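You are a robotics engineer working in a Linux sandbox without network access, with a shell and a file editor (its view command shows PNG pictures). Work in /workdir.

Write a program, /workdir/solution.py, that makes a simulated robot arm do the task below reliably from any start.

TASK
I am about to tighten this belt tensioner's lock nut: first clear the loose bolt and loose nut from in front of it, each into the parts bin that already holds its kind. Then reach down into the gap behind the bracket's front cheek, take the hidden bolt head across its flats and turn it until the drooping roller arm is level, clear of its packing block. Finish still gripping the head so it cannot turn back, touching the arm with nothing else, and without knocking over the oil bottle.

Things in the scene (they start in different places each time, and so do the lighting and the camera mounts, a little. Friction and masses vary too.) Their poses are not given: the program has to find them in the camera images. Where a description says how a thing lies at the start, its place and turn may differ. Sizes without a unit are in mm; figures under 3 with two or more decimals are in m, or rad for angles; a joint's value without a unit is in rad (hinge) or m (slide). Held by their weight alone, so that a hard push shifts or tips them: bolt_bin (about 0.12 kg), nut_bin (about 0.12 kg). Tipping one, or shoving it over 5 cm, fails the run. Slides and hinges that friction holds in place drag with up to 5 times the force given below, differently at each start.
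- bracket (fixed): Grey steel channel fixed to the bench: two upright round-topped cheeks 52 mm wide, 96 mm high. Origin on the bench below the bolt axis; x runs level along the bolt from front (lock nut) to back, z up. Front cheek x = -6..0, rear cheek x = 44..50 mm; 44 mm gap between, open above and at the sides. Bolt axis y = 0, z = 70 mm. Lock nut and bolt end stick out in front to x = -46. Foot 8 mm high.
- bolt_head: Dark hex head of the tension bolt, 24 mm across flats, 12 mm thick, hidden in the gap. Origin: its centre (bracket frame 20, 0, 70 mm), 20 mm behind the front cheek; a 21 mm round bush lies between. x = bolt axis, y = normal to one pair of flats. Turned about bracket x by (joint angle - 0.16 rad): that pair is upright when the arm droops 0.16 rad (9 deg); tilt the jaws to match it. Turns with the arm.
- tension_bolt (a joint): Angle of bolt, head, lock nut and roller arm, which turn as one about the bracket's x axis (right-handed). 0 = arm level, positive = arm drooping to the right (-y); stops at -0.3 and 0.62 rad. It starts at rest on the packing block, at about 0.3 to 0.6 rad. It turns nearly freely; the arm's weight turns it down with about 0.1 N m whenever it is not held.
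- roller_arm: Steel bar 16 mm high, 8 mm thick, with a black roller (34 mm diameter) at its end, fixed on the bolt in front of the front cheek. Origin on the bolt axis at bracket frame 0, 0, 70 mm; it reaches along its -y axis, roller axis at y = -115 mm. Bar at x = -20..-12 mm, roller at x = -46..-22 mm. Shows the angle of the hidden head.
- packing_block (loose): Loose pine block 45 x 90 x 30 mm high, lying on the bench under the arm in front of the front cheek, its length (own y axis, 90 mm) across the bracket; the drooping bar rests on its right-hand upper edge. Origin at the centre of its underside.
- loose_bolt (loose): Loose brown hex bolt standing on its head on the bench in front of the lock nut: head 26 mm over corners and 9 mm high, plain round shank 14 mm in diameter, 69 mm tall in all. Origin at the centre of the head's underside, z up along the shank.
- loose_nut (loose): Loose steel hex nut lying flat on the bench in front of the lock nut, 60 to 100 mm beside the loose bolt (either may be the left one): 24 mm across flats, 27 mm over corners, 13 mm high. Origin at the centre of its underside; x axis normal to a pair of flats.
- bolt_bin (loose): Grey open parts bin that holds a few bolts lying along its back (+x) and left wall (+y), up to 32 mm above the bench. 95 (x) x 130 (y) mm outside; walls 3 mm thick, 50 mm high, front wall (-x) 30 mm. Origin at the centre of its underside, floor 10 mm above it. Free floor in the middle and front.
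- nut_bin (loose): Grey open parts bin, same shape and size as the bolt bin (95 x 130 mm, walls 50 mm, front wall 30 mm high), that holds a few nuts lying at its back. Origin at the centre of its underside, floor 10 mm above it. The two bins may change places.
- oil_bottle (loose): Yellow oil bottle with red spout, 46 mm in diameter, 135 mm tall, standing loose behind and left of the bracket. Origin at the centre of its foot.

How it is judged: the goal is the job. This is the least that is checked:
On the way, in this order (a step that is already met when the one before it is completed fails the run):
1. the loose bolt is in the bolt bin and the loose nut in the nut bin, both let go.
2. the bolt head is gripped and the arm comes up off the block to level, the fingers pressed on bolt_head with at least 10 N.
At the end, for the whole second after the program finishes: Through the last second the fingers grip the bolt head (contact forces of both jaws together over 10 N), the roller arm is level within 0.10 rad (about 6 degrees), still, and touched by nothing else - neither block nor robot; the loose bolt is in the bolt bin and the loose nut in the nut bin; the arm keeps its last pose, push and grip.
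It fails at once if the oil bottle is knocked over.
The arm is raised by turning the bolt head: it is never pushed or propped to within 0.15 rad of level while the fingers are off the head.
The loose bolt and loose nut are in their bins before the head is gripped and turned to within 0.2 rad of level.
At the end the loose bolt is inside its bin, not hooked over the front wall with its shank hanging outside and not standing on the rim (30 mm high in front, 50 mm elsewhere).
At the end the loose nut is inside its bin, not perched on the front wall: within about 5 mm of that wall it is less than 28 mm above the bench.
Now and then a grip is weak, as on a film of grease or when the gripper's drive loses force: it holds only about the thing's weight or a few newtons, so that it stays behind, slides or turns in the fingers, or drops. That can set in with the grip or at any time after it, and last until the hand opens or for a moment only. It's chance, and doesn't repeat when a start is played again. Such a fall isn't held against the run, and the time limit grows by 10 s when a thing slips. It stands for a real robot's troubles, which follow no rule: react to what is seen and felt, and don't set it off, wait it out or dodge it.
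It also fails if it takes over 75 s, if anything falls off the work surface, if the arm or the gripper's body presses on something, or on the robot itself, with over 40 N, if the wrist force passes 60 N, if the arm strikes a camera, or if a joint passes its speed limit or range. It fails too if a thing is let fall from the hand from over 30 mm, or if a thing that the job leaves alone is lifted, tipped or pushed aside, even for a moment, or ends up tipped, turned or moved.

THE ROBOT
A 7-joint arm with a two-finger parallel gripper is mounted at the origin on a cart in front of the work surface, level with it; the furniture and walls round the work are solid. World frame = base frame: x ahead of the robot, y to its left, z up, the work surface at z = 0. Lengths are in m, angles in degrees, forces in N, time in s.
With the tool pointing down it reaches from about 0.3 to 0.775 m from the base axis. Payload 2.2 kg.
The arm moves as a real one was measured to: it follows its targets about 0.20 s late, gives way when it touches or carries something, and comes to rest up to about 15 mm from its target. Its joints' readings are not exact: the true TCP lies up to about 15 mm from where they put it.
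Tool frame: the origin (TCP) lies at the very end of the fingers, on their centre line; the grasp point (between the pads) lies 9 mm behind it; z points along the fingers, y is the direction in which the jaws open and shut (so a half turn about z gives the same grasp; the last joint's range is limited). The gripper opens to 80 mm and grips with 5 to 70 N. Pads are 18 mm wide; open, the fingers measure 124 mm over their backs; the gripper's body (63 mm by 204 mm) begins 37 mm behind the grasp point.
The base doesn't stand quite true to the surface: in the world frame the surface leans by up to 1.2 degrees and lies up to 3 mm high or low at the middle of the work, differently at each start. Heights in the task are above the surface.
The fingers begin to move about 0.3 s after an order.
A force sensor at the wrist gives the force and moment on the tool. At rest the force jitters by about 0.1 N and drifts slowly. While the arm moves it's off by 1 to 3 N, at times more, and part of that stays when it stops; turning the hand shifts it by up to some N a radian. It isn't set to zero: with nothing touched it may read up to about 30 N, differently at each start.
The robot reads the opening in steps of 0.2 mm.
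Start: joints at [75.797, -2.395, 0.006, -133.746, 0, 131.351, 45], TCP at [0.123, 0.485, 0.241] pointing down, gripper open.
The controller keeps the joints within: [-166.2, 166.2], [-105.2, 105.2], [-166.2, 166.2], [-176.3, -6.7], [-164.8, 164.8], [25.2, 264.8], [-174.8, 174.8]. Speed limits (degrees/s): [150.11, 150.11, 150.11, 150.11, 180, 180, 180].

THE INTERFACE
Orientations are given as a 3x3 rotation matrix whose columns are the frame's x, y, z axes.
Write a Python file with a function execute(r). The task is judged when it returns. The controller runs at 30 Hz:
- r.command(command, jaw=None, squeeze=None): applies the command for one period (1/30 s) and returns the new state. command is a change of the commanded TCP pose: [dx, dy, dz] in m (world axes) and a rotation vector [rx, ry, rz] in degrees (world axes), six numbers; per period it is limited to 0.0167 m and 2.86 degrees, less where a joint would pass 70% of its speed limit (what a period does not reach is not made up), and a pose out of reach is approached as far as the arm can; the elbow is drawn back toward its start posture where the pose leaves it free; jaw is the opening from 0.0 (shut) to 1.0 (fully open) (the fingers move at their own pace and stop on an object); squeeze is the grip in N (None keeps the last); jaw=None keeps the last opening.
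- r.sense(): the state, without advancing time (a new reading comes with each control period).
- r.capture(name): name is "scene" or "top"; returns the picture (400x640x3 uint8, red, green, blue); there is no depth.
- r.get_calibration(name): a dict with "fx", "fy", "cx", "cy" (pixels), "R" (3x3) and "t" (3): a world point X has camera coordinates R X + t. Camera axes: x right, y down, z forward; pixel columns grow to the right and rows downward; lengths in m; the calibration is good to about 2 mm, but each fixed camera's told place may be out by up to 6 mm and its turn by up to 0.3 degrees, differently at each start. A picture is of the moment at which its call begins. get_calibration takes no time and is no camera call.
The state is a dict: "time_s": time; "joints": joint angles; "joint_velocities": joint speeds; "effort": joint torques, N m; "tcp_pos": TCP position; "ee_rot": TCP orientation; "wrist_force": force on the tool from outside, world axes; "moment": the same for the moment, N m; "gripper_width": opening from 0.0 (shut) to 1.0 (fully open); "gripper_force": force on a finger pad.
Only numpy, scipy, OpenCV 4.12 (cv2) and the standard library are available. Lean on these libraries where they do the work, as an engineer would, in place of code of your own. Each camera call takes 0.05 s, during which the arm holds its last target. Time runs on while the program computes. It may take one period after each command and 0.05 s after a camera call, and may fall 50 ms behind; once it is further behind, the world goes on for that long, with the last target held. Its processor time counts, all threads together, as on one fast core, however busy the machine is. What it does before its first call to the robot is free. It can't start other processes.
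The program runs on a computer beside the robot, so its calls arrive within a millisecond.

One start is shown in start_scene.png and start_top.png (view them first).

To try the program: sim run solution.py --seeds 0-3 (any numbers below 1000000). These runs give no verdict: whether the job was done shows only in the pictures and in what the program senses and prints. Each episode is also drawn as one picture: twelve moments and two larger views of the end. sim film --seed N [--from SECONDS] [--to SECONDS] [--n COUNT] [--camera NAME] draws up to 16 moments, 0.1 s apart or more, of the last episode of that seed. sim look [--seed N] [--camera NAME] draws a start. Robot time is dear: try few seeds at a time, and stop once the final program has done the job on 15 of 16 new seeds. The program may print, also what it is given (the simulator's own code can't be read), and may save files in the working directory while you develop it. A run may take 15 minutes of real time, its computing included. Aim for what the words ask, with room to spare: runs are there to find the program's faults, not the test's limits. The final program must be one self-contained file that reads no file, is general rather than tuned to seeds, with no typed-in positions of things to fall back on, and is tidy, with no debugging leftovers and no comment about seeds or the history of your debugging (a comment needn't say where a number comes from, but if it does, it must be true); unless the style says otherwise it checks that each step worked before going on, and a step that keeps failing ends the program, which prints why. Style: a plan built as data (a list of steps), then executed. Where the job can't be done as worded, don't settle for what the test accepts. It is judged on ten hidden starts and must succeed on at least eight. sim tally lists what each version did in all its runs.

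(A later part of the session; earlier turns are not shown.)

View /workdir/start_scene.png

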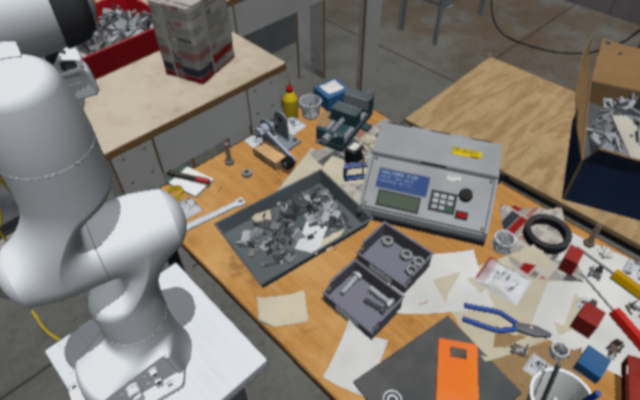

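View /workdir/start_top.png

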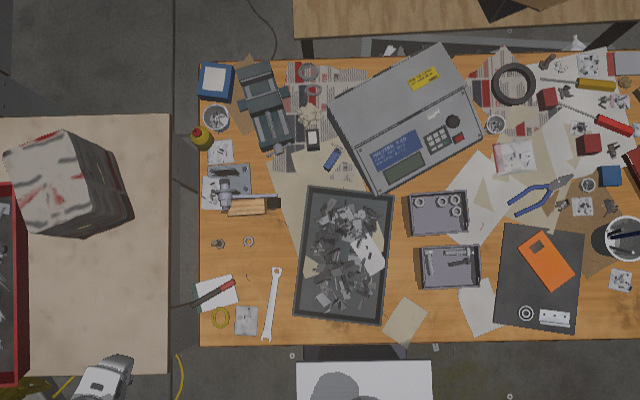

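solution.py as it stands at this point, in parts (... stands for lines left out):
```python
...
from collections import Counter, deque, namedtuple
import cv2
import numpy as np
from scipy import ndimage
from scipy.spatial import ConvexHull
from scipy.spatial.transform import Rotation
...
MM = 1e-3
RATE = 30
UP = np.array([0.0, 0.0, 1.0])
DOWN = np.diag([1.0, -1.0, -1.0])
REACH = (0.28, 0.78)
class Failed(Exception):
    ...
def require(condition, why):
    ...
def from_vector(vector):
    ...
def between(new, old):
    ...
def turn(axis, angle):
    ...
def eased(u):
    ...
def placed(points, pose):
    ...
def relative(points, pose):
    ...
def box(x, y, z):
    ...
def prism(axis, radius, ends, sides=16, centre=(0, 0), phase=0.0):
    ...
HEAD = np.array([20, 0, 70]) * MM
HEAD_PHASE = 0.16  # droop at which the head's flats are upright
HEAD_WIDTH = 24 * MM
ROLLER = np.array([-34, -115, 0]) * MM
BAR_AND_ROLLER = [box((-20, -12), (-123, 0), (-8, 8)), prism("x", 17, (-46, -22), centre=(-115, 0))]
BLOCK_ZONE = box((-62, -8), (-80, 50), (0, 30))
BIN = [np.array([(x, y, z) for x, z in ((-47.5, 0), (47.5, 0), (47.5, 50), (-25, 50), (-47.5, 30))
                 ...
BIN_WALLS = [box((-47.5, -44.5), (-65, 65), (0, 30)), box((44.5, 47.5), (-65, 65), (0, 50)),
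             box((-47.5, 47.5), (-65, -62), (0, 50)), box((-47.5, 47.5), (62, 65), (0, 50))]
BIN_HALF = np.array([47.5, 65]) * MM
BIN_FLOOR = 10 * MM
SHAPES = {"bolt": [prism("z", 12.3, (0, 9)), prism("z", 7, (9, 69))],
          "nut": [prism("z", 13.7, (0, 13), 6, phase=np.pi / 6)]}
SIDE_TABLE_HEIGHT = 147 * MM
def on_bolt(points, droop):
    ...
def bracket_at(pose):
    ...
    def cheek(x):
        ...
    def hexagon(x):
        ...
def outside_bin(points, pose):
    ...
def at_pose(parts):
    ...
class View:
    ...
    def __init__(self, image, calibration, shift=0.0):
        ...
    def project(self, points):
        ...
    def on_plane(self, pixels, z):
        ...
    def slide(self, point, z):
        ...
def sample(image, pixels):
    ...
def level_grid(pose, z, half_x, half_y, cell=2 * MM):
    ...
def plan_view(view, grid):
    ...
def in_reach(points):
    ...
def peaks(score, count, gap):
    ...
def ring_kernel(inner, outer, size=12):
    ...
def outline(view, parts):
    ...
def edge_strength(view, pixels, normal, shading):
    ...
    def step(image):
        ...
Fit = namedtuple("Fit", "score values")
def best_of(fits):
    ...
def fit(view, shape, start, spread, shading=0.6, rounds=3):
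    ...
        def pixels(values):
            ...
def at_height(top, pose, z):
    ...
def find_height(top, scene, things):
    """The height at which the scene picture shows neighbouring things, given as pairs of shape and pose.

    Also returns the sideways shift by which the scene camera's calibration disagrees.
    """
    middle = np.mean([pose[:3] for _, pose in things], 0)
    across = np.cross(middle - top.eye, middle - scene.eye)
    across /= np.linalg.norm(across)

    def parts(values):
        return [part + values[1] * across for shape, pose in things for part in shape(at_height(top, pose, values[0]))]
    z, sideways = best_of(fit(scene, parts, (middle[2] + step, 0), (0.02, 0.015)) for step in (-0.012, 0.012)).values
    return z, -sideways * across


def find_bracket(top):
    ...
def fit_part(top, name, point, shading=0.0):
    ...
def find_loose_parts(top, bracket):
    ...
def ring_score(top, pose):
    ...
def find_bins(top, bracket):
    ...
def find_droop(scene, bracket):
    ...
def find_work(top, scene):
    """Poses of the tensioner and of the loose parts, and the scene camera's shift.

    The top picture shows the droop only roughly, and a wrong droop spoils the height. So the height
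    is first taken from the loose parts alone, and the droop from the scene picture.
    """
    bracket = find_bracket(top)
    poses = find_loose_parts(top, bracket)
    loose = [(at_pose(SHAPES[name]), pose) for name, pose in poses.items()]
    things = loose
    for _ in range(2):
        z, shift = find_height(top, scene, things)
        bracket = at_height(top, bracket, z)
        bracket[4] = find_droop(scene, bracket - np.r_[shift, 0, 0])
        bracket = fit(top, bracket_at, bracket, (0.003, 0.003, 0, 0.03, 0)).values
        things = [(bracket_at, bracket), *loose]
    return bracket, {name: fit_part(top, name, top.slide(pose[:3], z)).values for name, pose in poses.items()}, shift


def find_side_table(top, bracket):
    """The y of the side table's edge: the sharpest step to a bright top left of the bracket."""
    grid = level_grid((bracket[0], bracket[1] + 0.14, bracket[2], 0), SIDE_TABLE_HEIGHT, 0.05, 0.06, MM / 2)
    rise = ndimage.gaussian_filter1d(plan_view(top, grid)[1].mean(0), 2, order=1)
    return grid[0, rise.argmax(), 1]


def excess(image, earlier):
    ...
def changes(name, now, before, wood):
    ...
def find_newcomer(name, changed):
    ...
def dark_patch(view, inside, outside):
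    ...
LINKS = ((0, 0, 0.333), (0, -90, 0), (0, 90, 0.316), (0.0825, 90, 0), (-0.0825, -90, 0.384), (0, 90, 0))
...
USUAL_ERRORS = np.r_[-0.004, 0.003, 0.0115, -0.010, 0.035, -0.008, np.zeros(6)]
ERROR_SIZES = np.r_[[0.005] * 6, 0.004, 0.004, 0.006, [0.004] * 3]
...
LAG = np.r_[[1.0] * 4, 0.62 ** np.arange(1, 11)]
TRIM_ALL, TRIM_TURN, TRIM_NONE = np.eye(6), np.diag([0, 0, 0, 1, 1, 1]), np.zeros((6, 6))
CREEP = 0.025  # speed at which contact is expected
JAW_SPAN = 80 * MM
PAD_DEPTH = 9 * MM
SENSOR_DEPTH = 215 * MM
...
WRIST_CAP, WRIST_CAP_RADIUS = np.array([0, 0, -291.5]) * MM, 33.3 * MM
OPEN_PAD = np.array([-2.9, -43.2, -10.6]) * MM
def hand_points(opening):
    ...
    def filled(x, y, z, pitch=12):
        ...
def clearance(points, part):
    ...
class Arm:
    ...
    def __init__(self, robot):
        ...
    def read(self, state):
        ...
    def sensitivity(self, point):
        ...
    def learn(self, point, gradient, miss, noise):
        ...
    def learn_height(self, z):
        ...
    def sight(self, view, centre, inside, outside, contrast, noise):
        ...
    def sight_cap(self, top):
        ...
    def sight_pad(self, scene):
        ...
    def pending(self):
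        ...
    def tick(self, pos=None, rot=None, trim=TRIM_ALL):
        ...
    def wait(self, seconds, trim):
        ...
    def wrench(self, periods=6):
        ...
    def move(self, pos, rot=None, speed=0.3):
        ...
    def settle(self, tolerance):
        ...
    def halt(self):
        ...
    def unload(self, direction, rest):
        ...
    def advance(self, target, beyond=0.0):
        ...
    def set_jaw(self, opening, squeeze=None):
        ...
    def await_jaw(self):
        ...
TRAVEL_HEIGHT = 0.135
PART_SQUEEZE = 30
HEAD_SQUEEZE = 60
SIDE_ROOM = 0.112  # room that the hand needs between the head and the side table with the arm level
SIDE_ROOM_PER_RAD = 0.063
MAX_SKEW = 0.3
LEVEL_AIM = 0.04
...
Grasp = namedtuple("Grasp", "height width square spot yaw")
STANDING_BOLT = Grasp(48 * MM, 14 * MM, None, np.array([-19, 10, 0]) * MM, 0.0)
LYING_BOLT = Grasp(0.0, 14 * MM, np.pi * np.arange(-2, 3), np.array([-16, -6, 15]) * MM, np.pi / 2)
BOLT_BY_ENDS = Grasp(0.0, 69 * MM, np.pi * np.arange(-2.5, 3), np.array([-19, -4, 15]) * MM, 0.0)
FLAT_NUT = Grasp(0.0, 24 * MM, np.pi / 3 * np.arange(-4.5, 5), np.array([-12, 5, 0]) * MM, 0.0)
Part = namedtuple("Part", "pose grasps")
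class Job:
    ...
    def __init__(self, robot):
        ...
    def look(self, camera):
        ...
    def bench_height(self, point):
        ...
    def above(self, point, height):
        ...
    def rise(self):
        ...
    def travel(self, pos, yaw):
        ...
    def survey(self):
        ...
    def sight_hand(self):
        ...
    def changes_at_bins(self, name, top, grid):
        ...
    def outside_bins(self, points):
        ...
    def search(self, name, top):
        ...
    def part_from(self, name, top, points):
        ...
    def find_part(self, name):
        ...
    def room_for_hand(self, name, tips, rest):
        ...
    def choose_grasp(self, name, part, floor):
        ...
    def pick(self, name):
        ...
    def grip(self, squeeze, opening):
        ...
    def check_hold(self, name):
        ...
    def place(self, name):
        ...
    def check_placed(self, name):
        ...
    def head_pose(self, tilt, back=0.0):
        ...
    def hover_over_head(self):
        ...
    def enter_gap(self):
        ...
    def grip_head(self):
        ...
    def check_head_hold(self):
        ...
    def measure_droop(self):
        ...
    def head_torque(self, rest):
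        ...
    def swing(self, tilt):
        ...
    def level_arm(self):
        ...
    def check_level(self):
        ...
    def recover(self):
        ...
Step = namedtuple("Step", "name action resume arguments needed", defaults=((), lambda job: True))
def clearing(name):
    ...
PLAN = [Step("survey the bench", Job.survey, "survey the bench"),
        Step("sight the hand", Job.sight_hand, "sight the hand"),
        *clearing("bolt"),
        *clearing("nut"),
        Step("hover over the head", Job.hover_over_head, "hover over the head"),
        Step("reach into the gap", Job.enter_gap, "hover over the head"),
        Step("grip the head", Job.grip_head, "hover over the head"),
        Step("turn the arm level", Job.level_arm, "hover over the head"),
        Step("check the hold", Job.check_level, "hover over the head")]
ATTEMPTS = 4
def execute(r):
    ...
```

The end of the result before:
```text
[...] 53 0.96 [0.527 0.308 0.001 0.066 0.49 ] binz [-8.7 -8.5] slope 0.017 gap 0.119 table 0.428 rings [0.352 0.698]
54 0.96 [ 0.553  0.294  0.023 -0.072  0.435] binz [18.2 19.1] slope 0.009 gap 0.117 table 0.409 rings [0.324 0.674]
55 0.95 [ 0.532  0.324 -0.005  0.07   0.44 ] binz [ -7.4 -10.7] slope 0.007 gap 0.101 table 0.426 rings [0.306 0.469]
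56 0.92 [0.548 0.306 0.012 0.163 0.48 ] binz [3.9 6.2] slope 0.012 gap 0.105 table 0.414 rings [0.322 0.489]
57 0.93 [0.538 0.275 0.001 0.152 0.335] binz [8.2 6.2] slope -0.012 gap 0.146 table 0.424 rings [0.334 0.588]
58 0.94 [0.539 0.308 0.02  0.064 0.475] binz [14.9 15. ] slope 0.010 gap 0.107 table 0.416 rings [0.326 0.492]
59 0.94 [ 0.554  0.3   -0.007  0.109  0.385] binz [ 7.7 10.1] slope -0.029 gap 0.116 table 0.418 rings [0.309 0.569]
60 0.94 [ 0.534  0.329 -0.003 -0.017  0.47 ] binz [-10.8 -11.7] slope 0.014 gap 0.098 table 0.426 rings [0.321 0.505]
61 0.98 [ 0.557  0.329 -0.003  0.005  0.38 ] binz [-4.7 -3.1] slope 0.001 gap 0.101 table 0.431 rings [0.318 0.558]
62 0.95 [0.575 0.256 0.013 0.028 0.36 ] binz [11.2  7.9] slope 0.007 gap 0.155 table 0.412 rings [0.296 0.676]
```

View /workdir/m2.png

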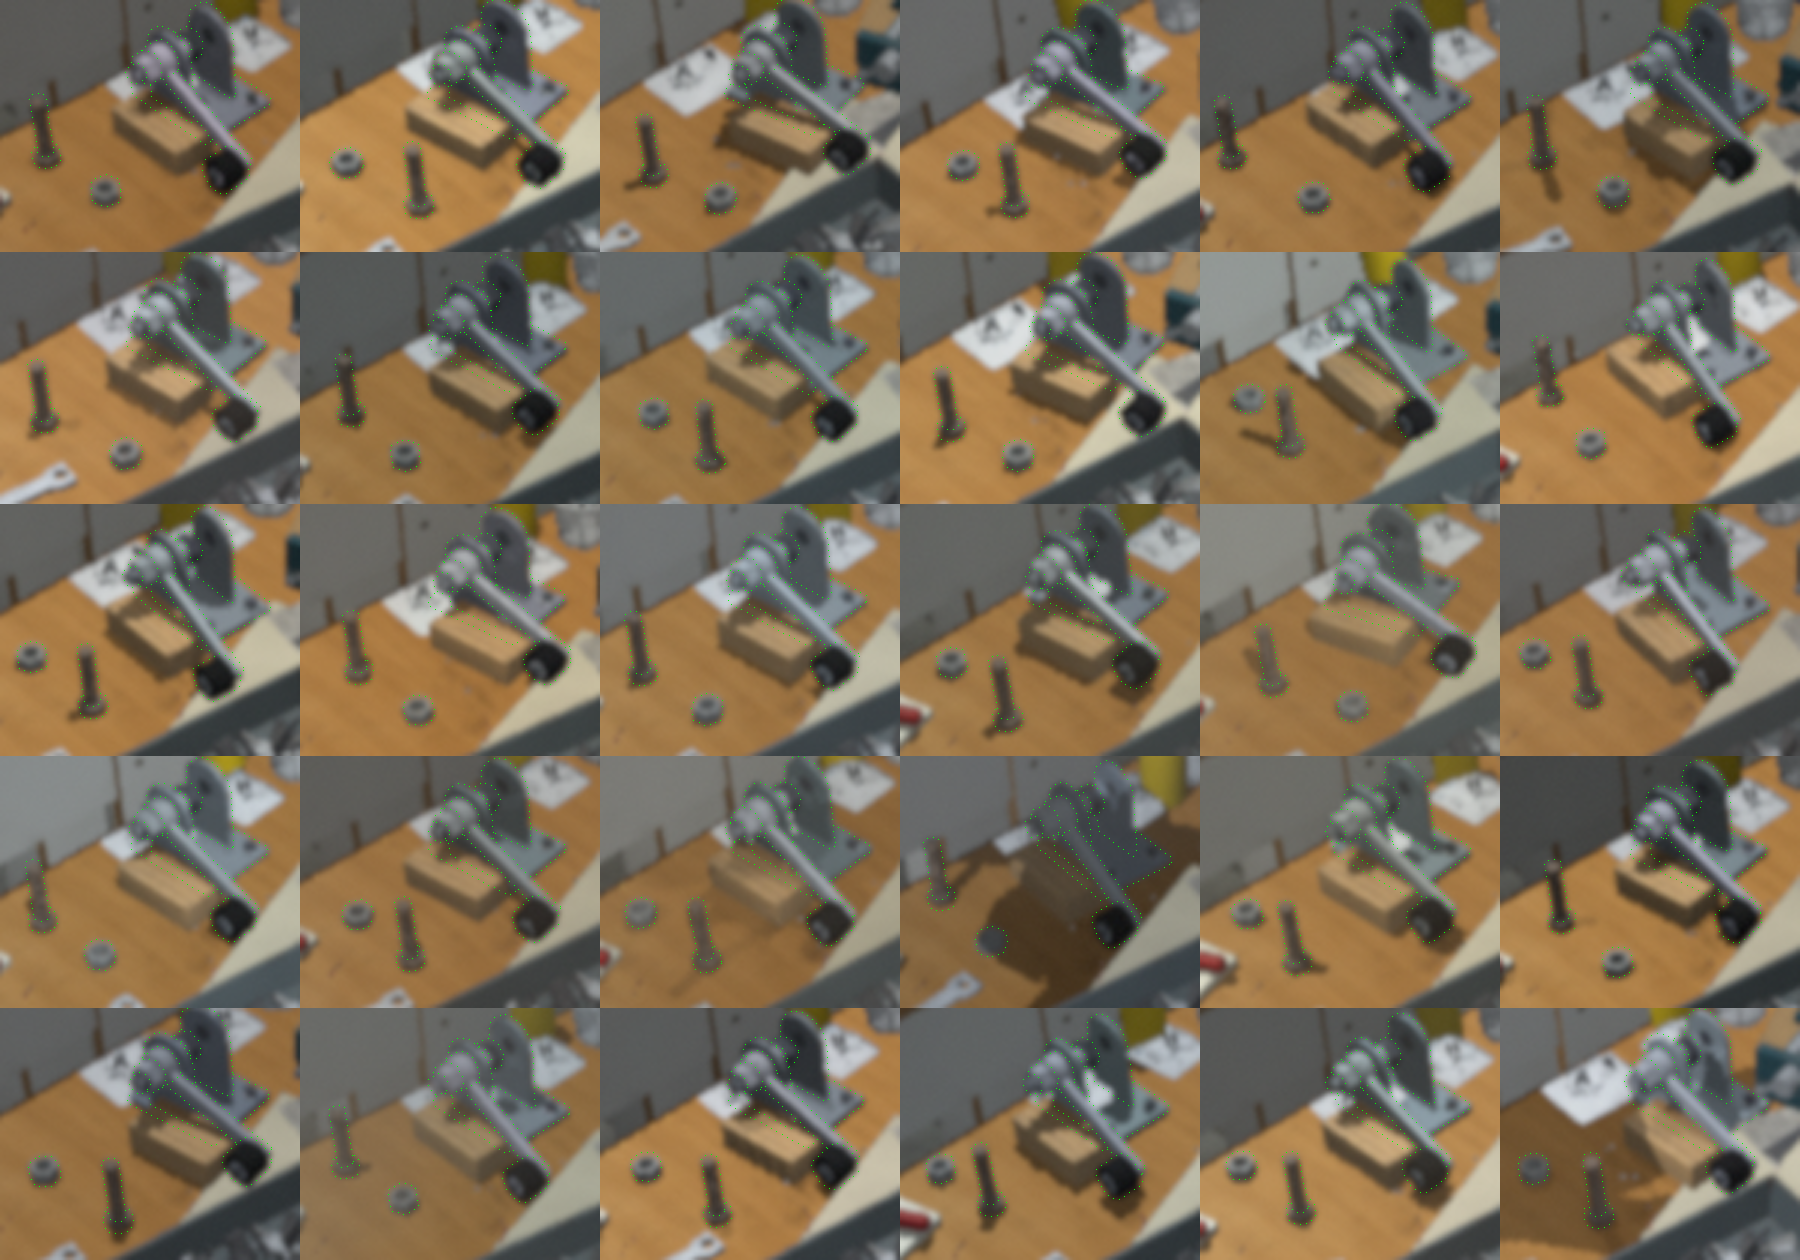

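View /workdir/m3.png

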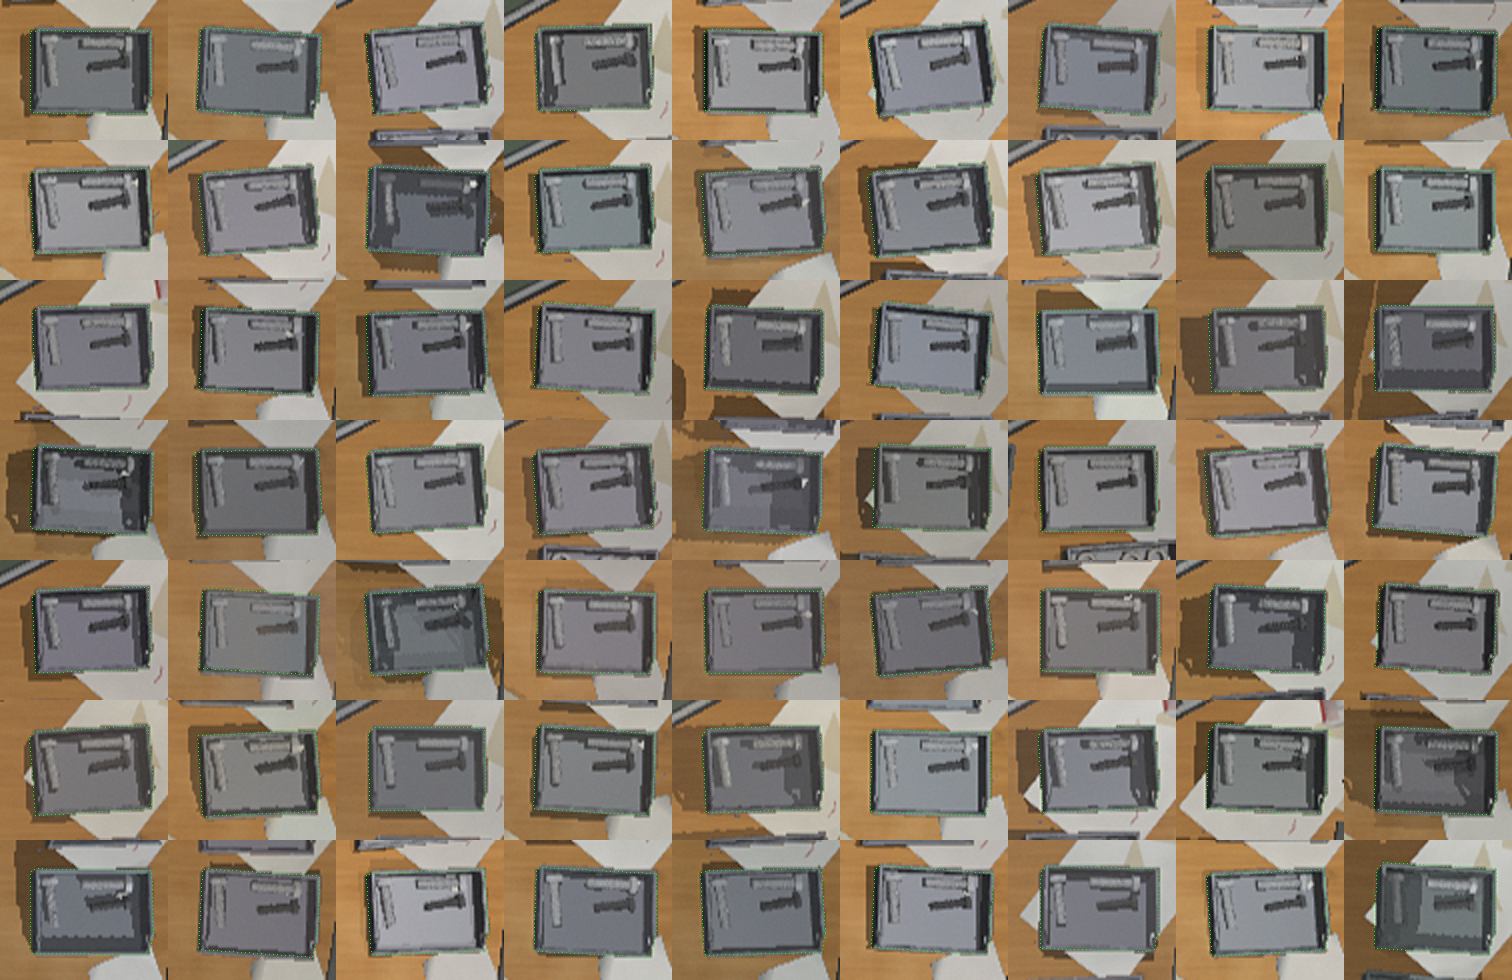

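```bash
cd /workdir && cat > u5.py <<'E'
import pickle,glob,time
from solution import *
import solution as S
np.set_printoptions(precision=3,suppress=True,linewidth=200)
D=[pickle.load(open(f,'rb')) for f in sorted(glob.glob('data/g_*.pkl'))]
for f in ['data/r_223987622.pkl','data/r_224149577.pkl','data/r_224195056.pkl']:
    L=pickle.load(open(f,'rb')); a,b=L['shots'][:2]
    D.append(dict(top=a['im'],top_cal=a['cal'],scene=b['im'],scene_cal=b['cal'],state=a['state']))
def blockdroop(top,b):
    # right top edge of block, at x=-26..-44
    g=level_grid(np.r_[placed(np.array([-.032,-.068,0]),b),b[3]],.030,.008,.022,.00025)
    w,l=plan_view(top,g)
    best=[]
    for sl in np.linspace(-.3,.3,13):
        xs=np.linspace(-.008,.008,l.shape[0])
        L=np.array([ndimage.shift(r,-sl*x/.00025,order=1,mode='nearest') for r,x in zip(l,xs)]).mean(0)
        gr=ndimage.gaussian_filter1d(L,3,order=1); best.append((gr.max(),gr.argmax(),sl))
    s,k,sl=max(best)
    y=-.068-.022+k*.00025
    e=-(y+sl*.016)
    t=.45
    for _ in range(5): t=np.arctan((.04-.008/np.cos(t))/e)
    return t,s,sl
R=[]
for d in D:
    top,scene=View(d['top'],d['top_cal']),View(d['scene'],d['scene_cal'])
    b=find_bracket(top);d0=b[4]
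    poses=find_loose_parts(top,b)
    loose=[(at_pose(SHAPES[n]),p) for n,p in poses.items()]
    b2,_,sh=find_work(top,scene)
    z,s1=find_height(top,scene,loose);b1=at_height(top,b,z);d1=find_droop(scene,b1-np.r_[s1,0,0])
    z3,s3=find_height(top,scene,[(lambda p:bracket_at(p)[:5],b),*loose]);b3=at_height(top,b,z3);d3=find_droop(scene,b3-np.r_[s3,0,0])
    t,s,sl=blockdroop(top,b2)
    R.append([t,d0-t,d1-t,b2[4]-t,d3-t,(z-b2[2])*1e3,(z3-b2[2])*1e3]);print(len(R)-1,np.array(R[-1]),'%.3f %.2f'%(s,sl))
R=np.array(R);print(np.median(R,0),1.48*np.median(abs(R-np.median(R,0)),0))
E
python3 u5.py
```

```text
0 [ 0.335  0.121  0.115  0.1    0.105  0.985 -1.233] 0.058 -0.15
1 [ 0.354  0.138  0.111  0.121  0.126 -0.795  1.163] 0.070 0.10
2 [0.338 0.078 0.067 0.062 0.072 0.007 0.607] 0.072 -0.05
3 [ 0.488  0.004  0.017  0.027  0.007 -0.565 -0.063] 0.058 0.00
4 [0.343 0.111 0.077 0.077 0.082 0.843 1.139] 0.077 0.00
5 [ 0.341  0.117  0.054  0.044  0.049  0.38  -0.13 ] 0.079 0.00
6 [ 0.469 -0.019  0.001 -0.009 -0.019  2.085  0.448] 0.062 0.05
7 [0.344 0.114 0.091 0.081 0.086 0.188 0.46 ] 0.070 0.00
8 [0.356 0.139 0.159 0.169 0.159 0.91  0.597] 0.085 0.10
9 [0.343 0.162 0.127 0.102 0.127 0.534 0.543] 0.102 -0.10
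10 [ 0.34   0.097  0.05   0.025  0.03   1.622 -0.765] 0.079 0.00
11 [ 0.348  0.16   0.107  0.092  0.112 -1.387  0.414] 0.054 0.00
12 [ 0.386  0.045 -0.021 -0.021 -0.006 -2.332 -0.529] 0.058 0.00
13 [ 0.537 -0.053 -0.022 -0.027 -0.022  0.22   0.365] 0.042 0.00
14 [ 0.342  0.121  0.073  0.073  0.083 -0.924 -0.305] 0.083 0.00
15 [0.382 0.048 0.043 0.048 0.058 0.392 0.428] 0.046 0.00
16 [ 0.419 -0.003 -0.024 -0.019 -0.019 -0.607  0.271] 0.046 0.05
17 [0.359 0.044 0.046 0.041 0.031 1.106 0.251] 0.075 0.00
18 [ 0.343  0.123  0.112  0.117  0.127 -0.627  1.043] 0.068 0.00
19 [ 0.356  0.146  0.139  0.164  0.169 -0.981  1.234] 0.052 0.05
20 [0.338 0.114 0.102 0.097 0.102 0.196 0.075] 0.065 -0.10
21 [ 0.344  0.073  0.071  0.061  0.071 -0.057  0.173] 0.102 0.00
22 [0.346 0.145 0.094 0.089 0.114 0.402 2.43 ] 0.071 0.00
23 [ 0.344  0.119  0.126  0.131  0.131 -0.663  0.299] 0.068 0.00
24 [ 0.341  0.073  0.064  0.054  0.079 -0.527  1.026] 0.059 0.00
25 [ 0.371  0.068  0.049  0.054  0.039 -1.233 -1.187] 0.052 -0.05
26 [ 0.369  0.027 -0.044 -0.079 -0.044  0.649  0.706] 0.050 0.00
27 [ 0.344  0.08   0.136  0.131  0.106  0.835 -2.386] 0.049 -0.05
28 [ 0.487  0.008 -0.002 -0.022 -0.017  1.358  0.203] 0.050 0.05
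29 [0.353 0.121 0.107 0.107 0.107 0.398 0.273] 0.067 0.00
30 [ 0.347  0.164  0.143  0.158  0.163 -0.578  0.623] 0.057 -0.10
31 [ 0.342  0.172  0.148  0.143  0.143  0.372 -0.498] 0.059 -0.10
32 [ 0.381  0.037  0.034  0.034  0.029 -1.454 -1.581] 0.030 0.05
33 [ 0.444 -0.011  0.026  0.011  0.011 -0.754 -0.999] 0.073 -0.05
34 [0.346 0.125 0.154 0.139 0.144 1.341 0.368] 0.051 -0.05
35 [ 0.34   0.034  0.045  0.03   0.01   1.623 -2.803] 0.078 0.00
36 [ 0.39   0.032  0.015  0.01   0.     0.078 -1.94 ] 0.051 -0.05
37 [ 0.351  0.136  0.119  0.119  0.119  0.128 -0.901] 0.071 0.00
38 [ 0.338  0.093  0.052  0.037  0.027  0.824 -1.075] 0.081 -0.05
39 [ 0.352  0.191  0.153  0.153  0.153 -0.882 -0.719] 0.075 0.05
40 [ 0.375  0.033  0.005  0.015 -0.01   0.42  -1.27 ] 0.040 0.05
41 [0.353 0.139 0.082 0.082 0.097 0.015 1.218] 0.046 0.05
42 [ 0.356  0.156  0.134  0.129  0.124 -0.703 -0.651] 0.079 0.05
43 [ 0.381  0.026  0.009  0.019  0.029 -0.526  0.332] 0.049 0.05
44 [ 0.351  0.122  0.129  0.124  0.124  0.216 -0.514] 0.087 0.05
45 [0.352 0.145 0.113 0.103 0.113 0.933 0.005] 0.056 0.05
46 [ 0.343  0.077  0.072  0.047  0.032  1.839 -1.733] 0.052 0.00
47 [0.404 0.032 0.026 0.016 0.011 1.425 0.23 ] 0.041 -0.05
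48 [ 0.399 -0.01   0.036  0.056  0.036 -1.815 -1.955] 0.052 -0.05
49 [ 0.349  0.169  0.141  0.136  0.136  0.01  -0.688] 0.040 -0.10
50 [ 0.341  0.106  0.049  0.034  0.049 -1.165  0.314] 0.075 0.00
51 [ 0.413  0.042  0.007  0.002  0.007 -0.185 -0.15 ] 0.036 -0.05
52 [ 0.338  0.167  0.127  0.127  0.132 -1.251  0.166] 0.059 -0.30
53 [ 0.349  0.148  0.131  0.141  0.146 -0.76  -0.06 ] 0.058 -0.05
54 [0.35  0.139 0.105 0.085 0.105 2.689 2.341] 0.062 0.05
55 [ 0.406 -0.024  0.024  0.034  0.024 -0.39  -0.001] 0.061 0.00
56 [0.352 0.109 0.118 0.128 0.123 0.233 0.135] 0.076 0.05
57 [ 0.364  0.027 -0.019 -0.029 -0.019  0.47   0.315] 0.054 -0.10
58 [ 0.344  0.139  0.136  0.131  0.131  0.299 -0.11 ] 0.065 -0.05
59 [ 0.391  0.035  0.004 -0.006 -0.001  0.336 -0.007] 0.068 -0.05
60 [ 0.436  0.024  0.014  0.034  0.034 -1.554  0.537] 0.041 0.00
61 [ 0.379  0.024 -0.019  0.001  0.001 -1.891  0.262] 0.065 0.00
62 [ 0.34   0.228  0.035  0.02   0.035 -1.546 -1.252] 0.071 0.00
[0.352 0.106 0.071 0.061 0.072 0.128 0.166] [0.016 0.074 0.07  0.068 0.077 1.089 0.653]
```

```bash
cd /workdir && python3 - <<'E'
s=open('u5.py').read()
s=s.replace("best.append((gr.max(),gr.argmax(),sl))","gr[:int((.090-(.115*np.cos(b[4])-.017-.007))/.00025)]=0; best.append((gr.max(),gr.argmax(),sl))")
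open('u5.py','w').write(s)
E
python3 u5.py
```

```text
0 [ 0.413  0.043  0.037  0.022  0.027  0.985 -1.233] 0.047 -0.10
1 [ 0.534 -0.042 -0.069 -0.059 -0.054 -0.795  1.163] 0.050 0.10
2 [ 0.423 -0.006 -0.018 -0.023 -0.013  0.007  0.607] 0.059 0.05
3 [ 0.488  0.004  0.017  0.027  0.007 -0.565 -0.063] 0.058 0.00
4 [0.413 0.041 0.007 0.007 0.012 0.843 1.139] 0.075 0.00
5 [ 0.405  0.054 -0.01  -0.02  -0.015  0.38  -0.13 ] 0.078 -0.05
6 [ 0.469 -0.019  0.001 -0.009 -0.019  2.085  0.448] 0.062 0.05
7 [0.42  0.038 0.015 0.005 0.01  0.188 0.46 ] 0.067 0.00
8 [ 0.511 -0.016  0.004  0.014  0.004  0.91   0.597] 0.060 0.00
9 [ 0.53  -0.025 -0.06  -0.085 -0.06   0.534  0.543] 0.059 0.05
10 [ 0.376  0.061  0.014 -0.011 -0.006  1.622 -0.765] 0.044 0.00
11 [ 0.522 -0.014 -0.067 -0.082 -0.062 -1.387  0.414] 0.032 0.00
12 [ 0.386  0.045 -0.021 -0.021 -0.006 -2.332 -0.529] 0.058 0.00
13 [ 0.537 -0.053 -0.022 -0.027 -0.022  0.22   0.365] 0.042 0.00
14 [ 0.449  0.014 -0.034 -0.034 -0.024 -0.924 -0.305] 0.047 0.10
15 [0.382 0.048 0.043 0.048 0.058 0.392 0.428] 0.046 0.00
16 [ 0.419 -0.003 -0.024 -0.019 -0.019 -0.607  0.271] 0.046 0.05
17 [0.386 0.017 0.019 0.014 0.004 1.106 0.251] 0.031 0.30
18 [ 0.45   0.016  0.005  0.01   0.02  -0.627  1.043] 0.051 0.00
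19 [ 0.49   0.012  0.005  0.03   0.035 -0.981  1.234] 0.051 0.05
20 [0.425 0.027 0.015 0.01  0.015 0.196 0.075] 0.044 0.05
21 [ 0.438 -0.022 -0.023 -0.033 -0.023 -0.057  0.173] 0.067 0.00
22 [ 0.506 -0.015 -0.066 -0.071 -0.046  0.402  2.43 ] 0.050 0.05
23 [ 0.44   0.023  0.03   0.035  0.035 -0.663  0.299] 0.047 0.00
24 [ 0.392  0.022  0.013  0.003  0.028 -0.527  1.026] 0.053 0.10
25 [ 0.371  0.068  0.049  0.054  0.039 -1.233 -1.187] 0.052 -0.05
26 [ 0.369  0.027 -0.044 -0.079 -0.044  0.649  0.706] 0.050 0.00
27 [ 0.427 -0.003  0.053  0.048  0.023  0.835 -2.386] 0.044 -0.05
28 [ 0.487  0.008 -0.002 -0.022 -0.017  1.358  0.203] 0.050 0.05
29 [ 0.487 -0.013 -0.027 -0.027 -0.027  0.398  0.273] 0.048 0.00
30 [ 0.498  0.013 -0.008  0.007  0.012 -0.578  0.623] 0.043 -0.05
31 [ 0.539 -0.026 -0.049 -0.054 -0.054  0.372 -0.498] 0.028 0.00
32 [ 0.381  0.037  0.034  0.034  0.029 -1.454 -1.581] 0.030 0.05
33 [ 0.444 -0.011  0.026  0.011  0.011 -0.754 -0.999] 0.073 -0.05
34 [ 0.504 -0.033 -0.004 -0.019 -0.014  1.341  0.368] 0.047 0.05
35 [ 0.375 -0.001  0.01  -0.005 -0.025  1.623 -2.803] 0.039 0.05
36 [ 0.39   0.032  0.015  0.01   0.     0.078 -1.94 ] 0.051 -0.05
37 [ 0.515 -0.028 -0.045 -0.045 -0.045  0.128 -0.901] 0.066 0.00
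38 [ 0.393  0.037 -0.003 -0.018 -0.028  0.824 -1.075] 0.054 -0.05
39 [ 0.493  0.05   0.012  0.012  0.012 -0.882 -0.719] 0.056 -0.05
40 [ 0.375  0.033  0.005  0.015 -0.01   0.42  -1.27 ] 0.040 0.05
41 [ 0.517 -0.024 -0.082 -0.082 -0.067  0.015  1.218] 0.044 0.05
42 [ 0.485  0.027  0.005  0.    -0.005 -0.703 -0.651] 0.049 0.00
43 [ 0.381  0.026  0.009  0.019  0.029 -0.526  0.332] 0.049 0.05
44 [ 0.53  -0.057 -0.05  -0.055 -0.055  0.216 -0.514] 0.066 0.05
45 [ 0.466  0.03  -0.001 -0.011 -0.001  0.933  0.005] 0.050 0.05
46 [ 0.373  0.047  0.042  0.017  0.002  1.839 -1.733] 0.036 -0.05
47 [0.404 0.032 0.026 0.016 0.011 1.425 0.23 ] 0.041 -0.05
48 [ 0.399 -0.01   0.036  0.056  0.036 -1.815 -1.955] 0.052 -0.05
49 [ 0.516  0.001 -0.026 -0.031 -0.031  0.01  -0.688] 0.028 0.00
50 [ 0.403  0.044 -0.013 -0.028 -0.013 -1.165  0.314] 0.066 0.10
51 [ 0.413  0.042  0.007  0.002  0.007 -0.185 -0.15 ] 0.036 -0.05
52 [ 0.53  -0.025 -0.065 -0.065 -0.06  -1.251  0.166] 0.051 0.05
53 [ 0.475  0.022  0.005  0.015  0.02  -0.76  -0.06 ] 0.037 -0.05
54 [ 0.468  0.021 -0.013 -0.033 -0.013  2.689  2.341] 0.018 -0.10
55 [ 0.406 -0.024  0.024  0.034  0.024 -0.39  -0.001] 0.061 0.00
56 [0.446 0.015 0.024 0.034 0.029 0.233 0.135] 0.066 -0.10
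57 [ 0.364  0.027 -0.019 -0.029 -0.019  0.47   0.315] 0.054 -0.10
58 [ 0.461  0.022  0.019  0.014  0.014  0.299 -0.11 ] 0.063 -0.05
59 [ 0.391  0.035  0.004 -0.006 -0.001  0.336 -0.007] 0.068 -0.05
60 [ 0.436  0.024  0.014  0.034  0.034 -1.554  0.537] 0.041 0.00
61 [ 0.379  0.024 -0.019  0.001  0.001 -1.891  0.262] 0.065 0.00
62 [ 0.374  0.194  0.001 -0.014  0.001 -1.546 -1.252] 0.061 0.00
[ 0.436  0.021  0.004  0.    -0.001  0.128  0.166] [0.074 0.032 0.029 0.033 0.031 1.089 0.653]
```

```bash
cd /workdir && python3 - <<'E'
s=open('solution.py').read()
a=s.index('    things = loose\n');b=s.index('def find_side_table(')
s=s[:a]+'''    z, shift = find_height(top, scene, loose)
    bracket = at_height(top, bracket, z)
    bracket[4] = find_droop(scene, bracket - np.r_[shift, 0, 0])
    bracket = fit(top, bracket_at, bracket, (0.003, 0.003, 0, 0.03, 0)).values
    z, shift = find_height(top, scene, [(bracket_at, bracket), *loose])
    return at_height(top, bracket, z), {name: at_height(top, pose, z) for name, pose in poses.items()}, shift


'''+s[b:]
s=s.replace('''        return [part + values[1] * across for shape, pose in things for part in shape(at_height(top, pose, values[0]))]
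''','''        z, sideways = values
        return [part + sideways * across for shape, pose in things for part in shape(at_height(top, pose, z))]
''')
s=s.replace('''    z, sideways = best_of(fit(scene, parts, (middle[2] + step, 0), (0.02, 0.015)) for step in (-0.012, 0.012)).values
    return z, -sideways * across''','''    found = best_of(fit(scene, parts, (middle[2] + step, 0), (0.02, 0.015)) for step in (-0.012, 0.012))
    return found.values[0], -found.values[1] * across''')
s=s.replace('''    is first taken from the loose parts alone, and the droop from the scene picture.''','''    is first taken from the loose parts alone, then the droop from the scene picture.''')
open('solution.py','w').write(s)
E
python3 u4.py | grep -c FAILED; python3 u4.py | tail -3; sim run dev.py --seeds 105-106 2>&1 | cut -c1-200
```

```text
0
60 1.09 [ 0.534  0.329 -0.003 -0.019  0.45 ] binz [-10.8 -11.7] slope 0.014 gap 0.098 table 0.426 rings [0.321 0.505]
61 1.10 [ 0.557  0.329 -0.003  0.005  0.36 ] binz [-4.7 -3.1] slope 0.001 gap 0.101 table 0.431 rings [0.318 0.558]
62 1.13 [0.575 0.256 0.013 0.03  0.375] binz [11.2  7.9] slope 0.007 gap 0.155 table 0.412 rings [0.296 0.676]
seed 105: stopped at 0.47 s: the program stopped with an error, or used up its computing time (0.47 s, 0.28 s of it while the program computed)
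  peaks (forces smoothed over 0.04 s; joint_speed as a share of its limit): {'wrist_N': 0.02, 'joint_speed': 0.0}
  printed:
    Traceback (most recent call last):
      File "/workdir/dev.py", line 58, in execute
        try: _execute(Proxy(r))
             ~~~~~~~~^^^^^^^^^^
      File "<string>", line 1040, in execute
      File "/workdir/dev.py", line 49, in act
        st.action(job,*a)
        ~~~~~~~~~^^^^^^^^
      File "<string>", line 704, in survey
      File "<string>", line 370, in find_work
      File "/workdir/dev.py", line 42, in find_droop
        r=_fd(*a); print('      seen',round(r-CUR['job'].slope[1],3),end=''); return r
                                              ^^^^^^^^^^^^^^^^
    AttributeError: 'Job' object has no attribute 'slope'
    0.0 survey the bench
    /workdir/data/r_225031350.pkl
seed 106: stopped at 0.50 s: the program stopped with an error, or used up its computing time (0.5 s, 0.3 s of it while the program computed)
  peaks (forces smoothed over 0.04 s; joint_speed as a share of its limit): {'wrist_N': 0.03, 'joint_speed': 0.0}
  printed:
    Traceback (most recent call last):
      File "/workdir/dev.py", line 58, in execute
        try: _execute(Proxy(r))
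             ~~~~~~~~^^^^^^^^^^
      File "<string>", line 1040, in execute
      File "/workdir/dev.py", line 49, in act
        st.action(job,*a)
        ~~~~~~~~~^^^^^^^^
      File "<string>", line 704, in survey
      File "<string>", line 370, in find_work
      File "/workdir/dev.py", line 42, in find_droop
        r=_fd(*a); print('      seen',round(r-CUR['job'].slope[1],3),end=''); return r
                                              ^^^^^^^^^^^^^^^^
    AttributeError: 'Job' object has no attribute 'slope'
    0.0 survey the bench
    /workdir/data/r_225030324.pkl
2 run
```

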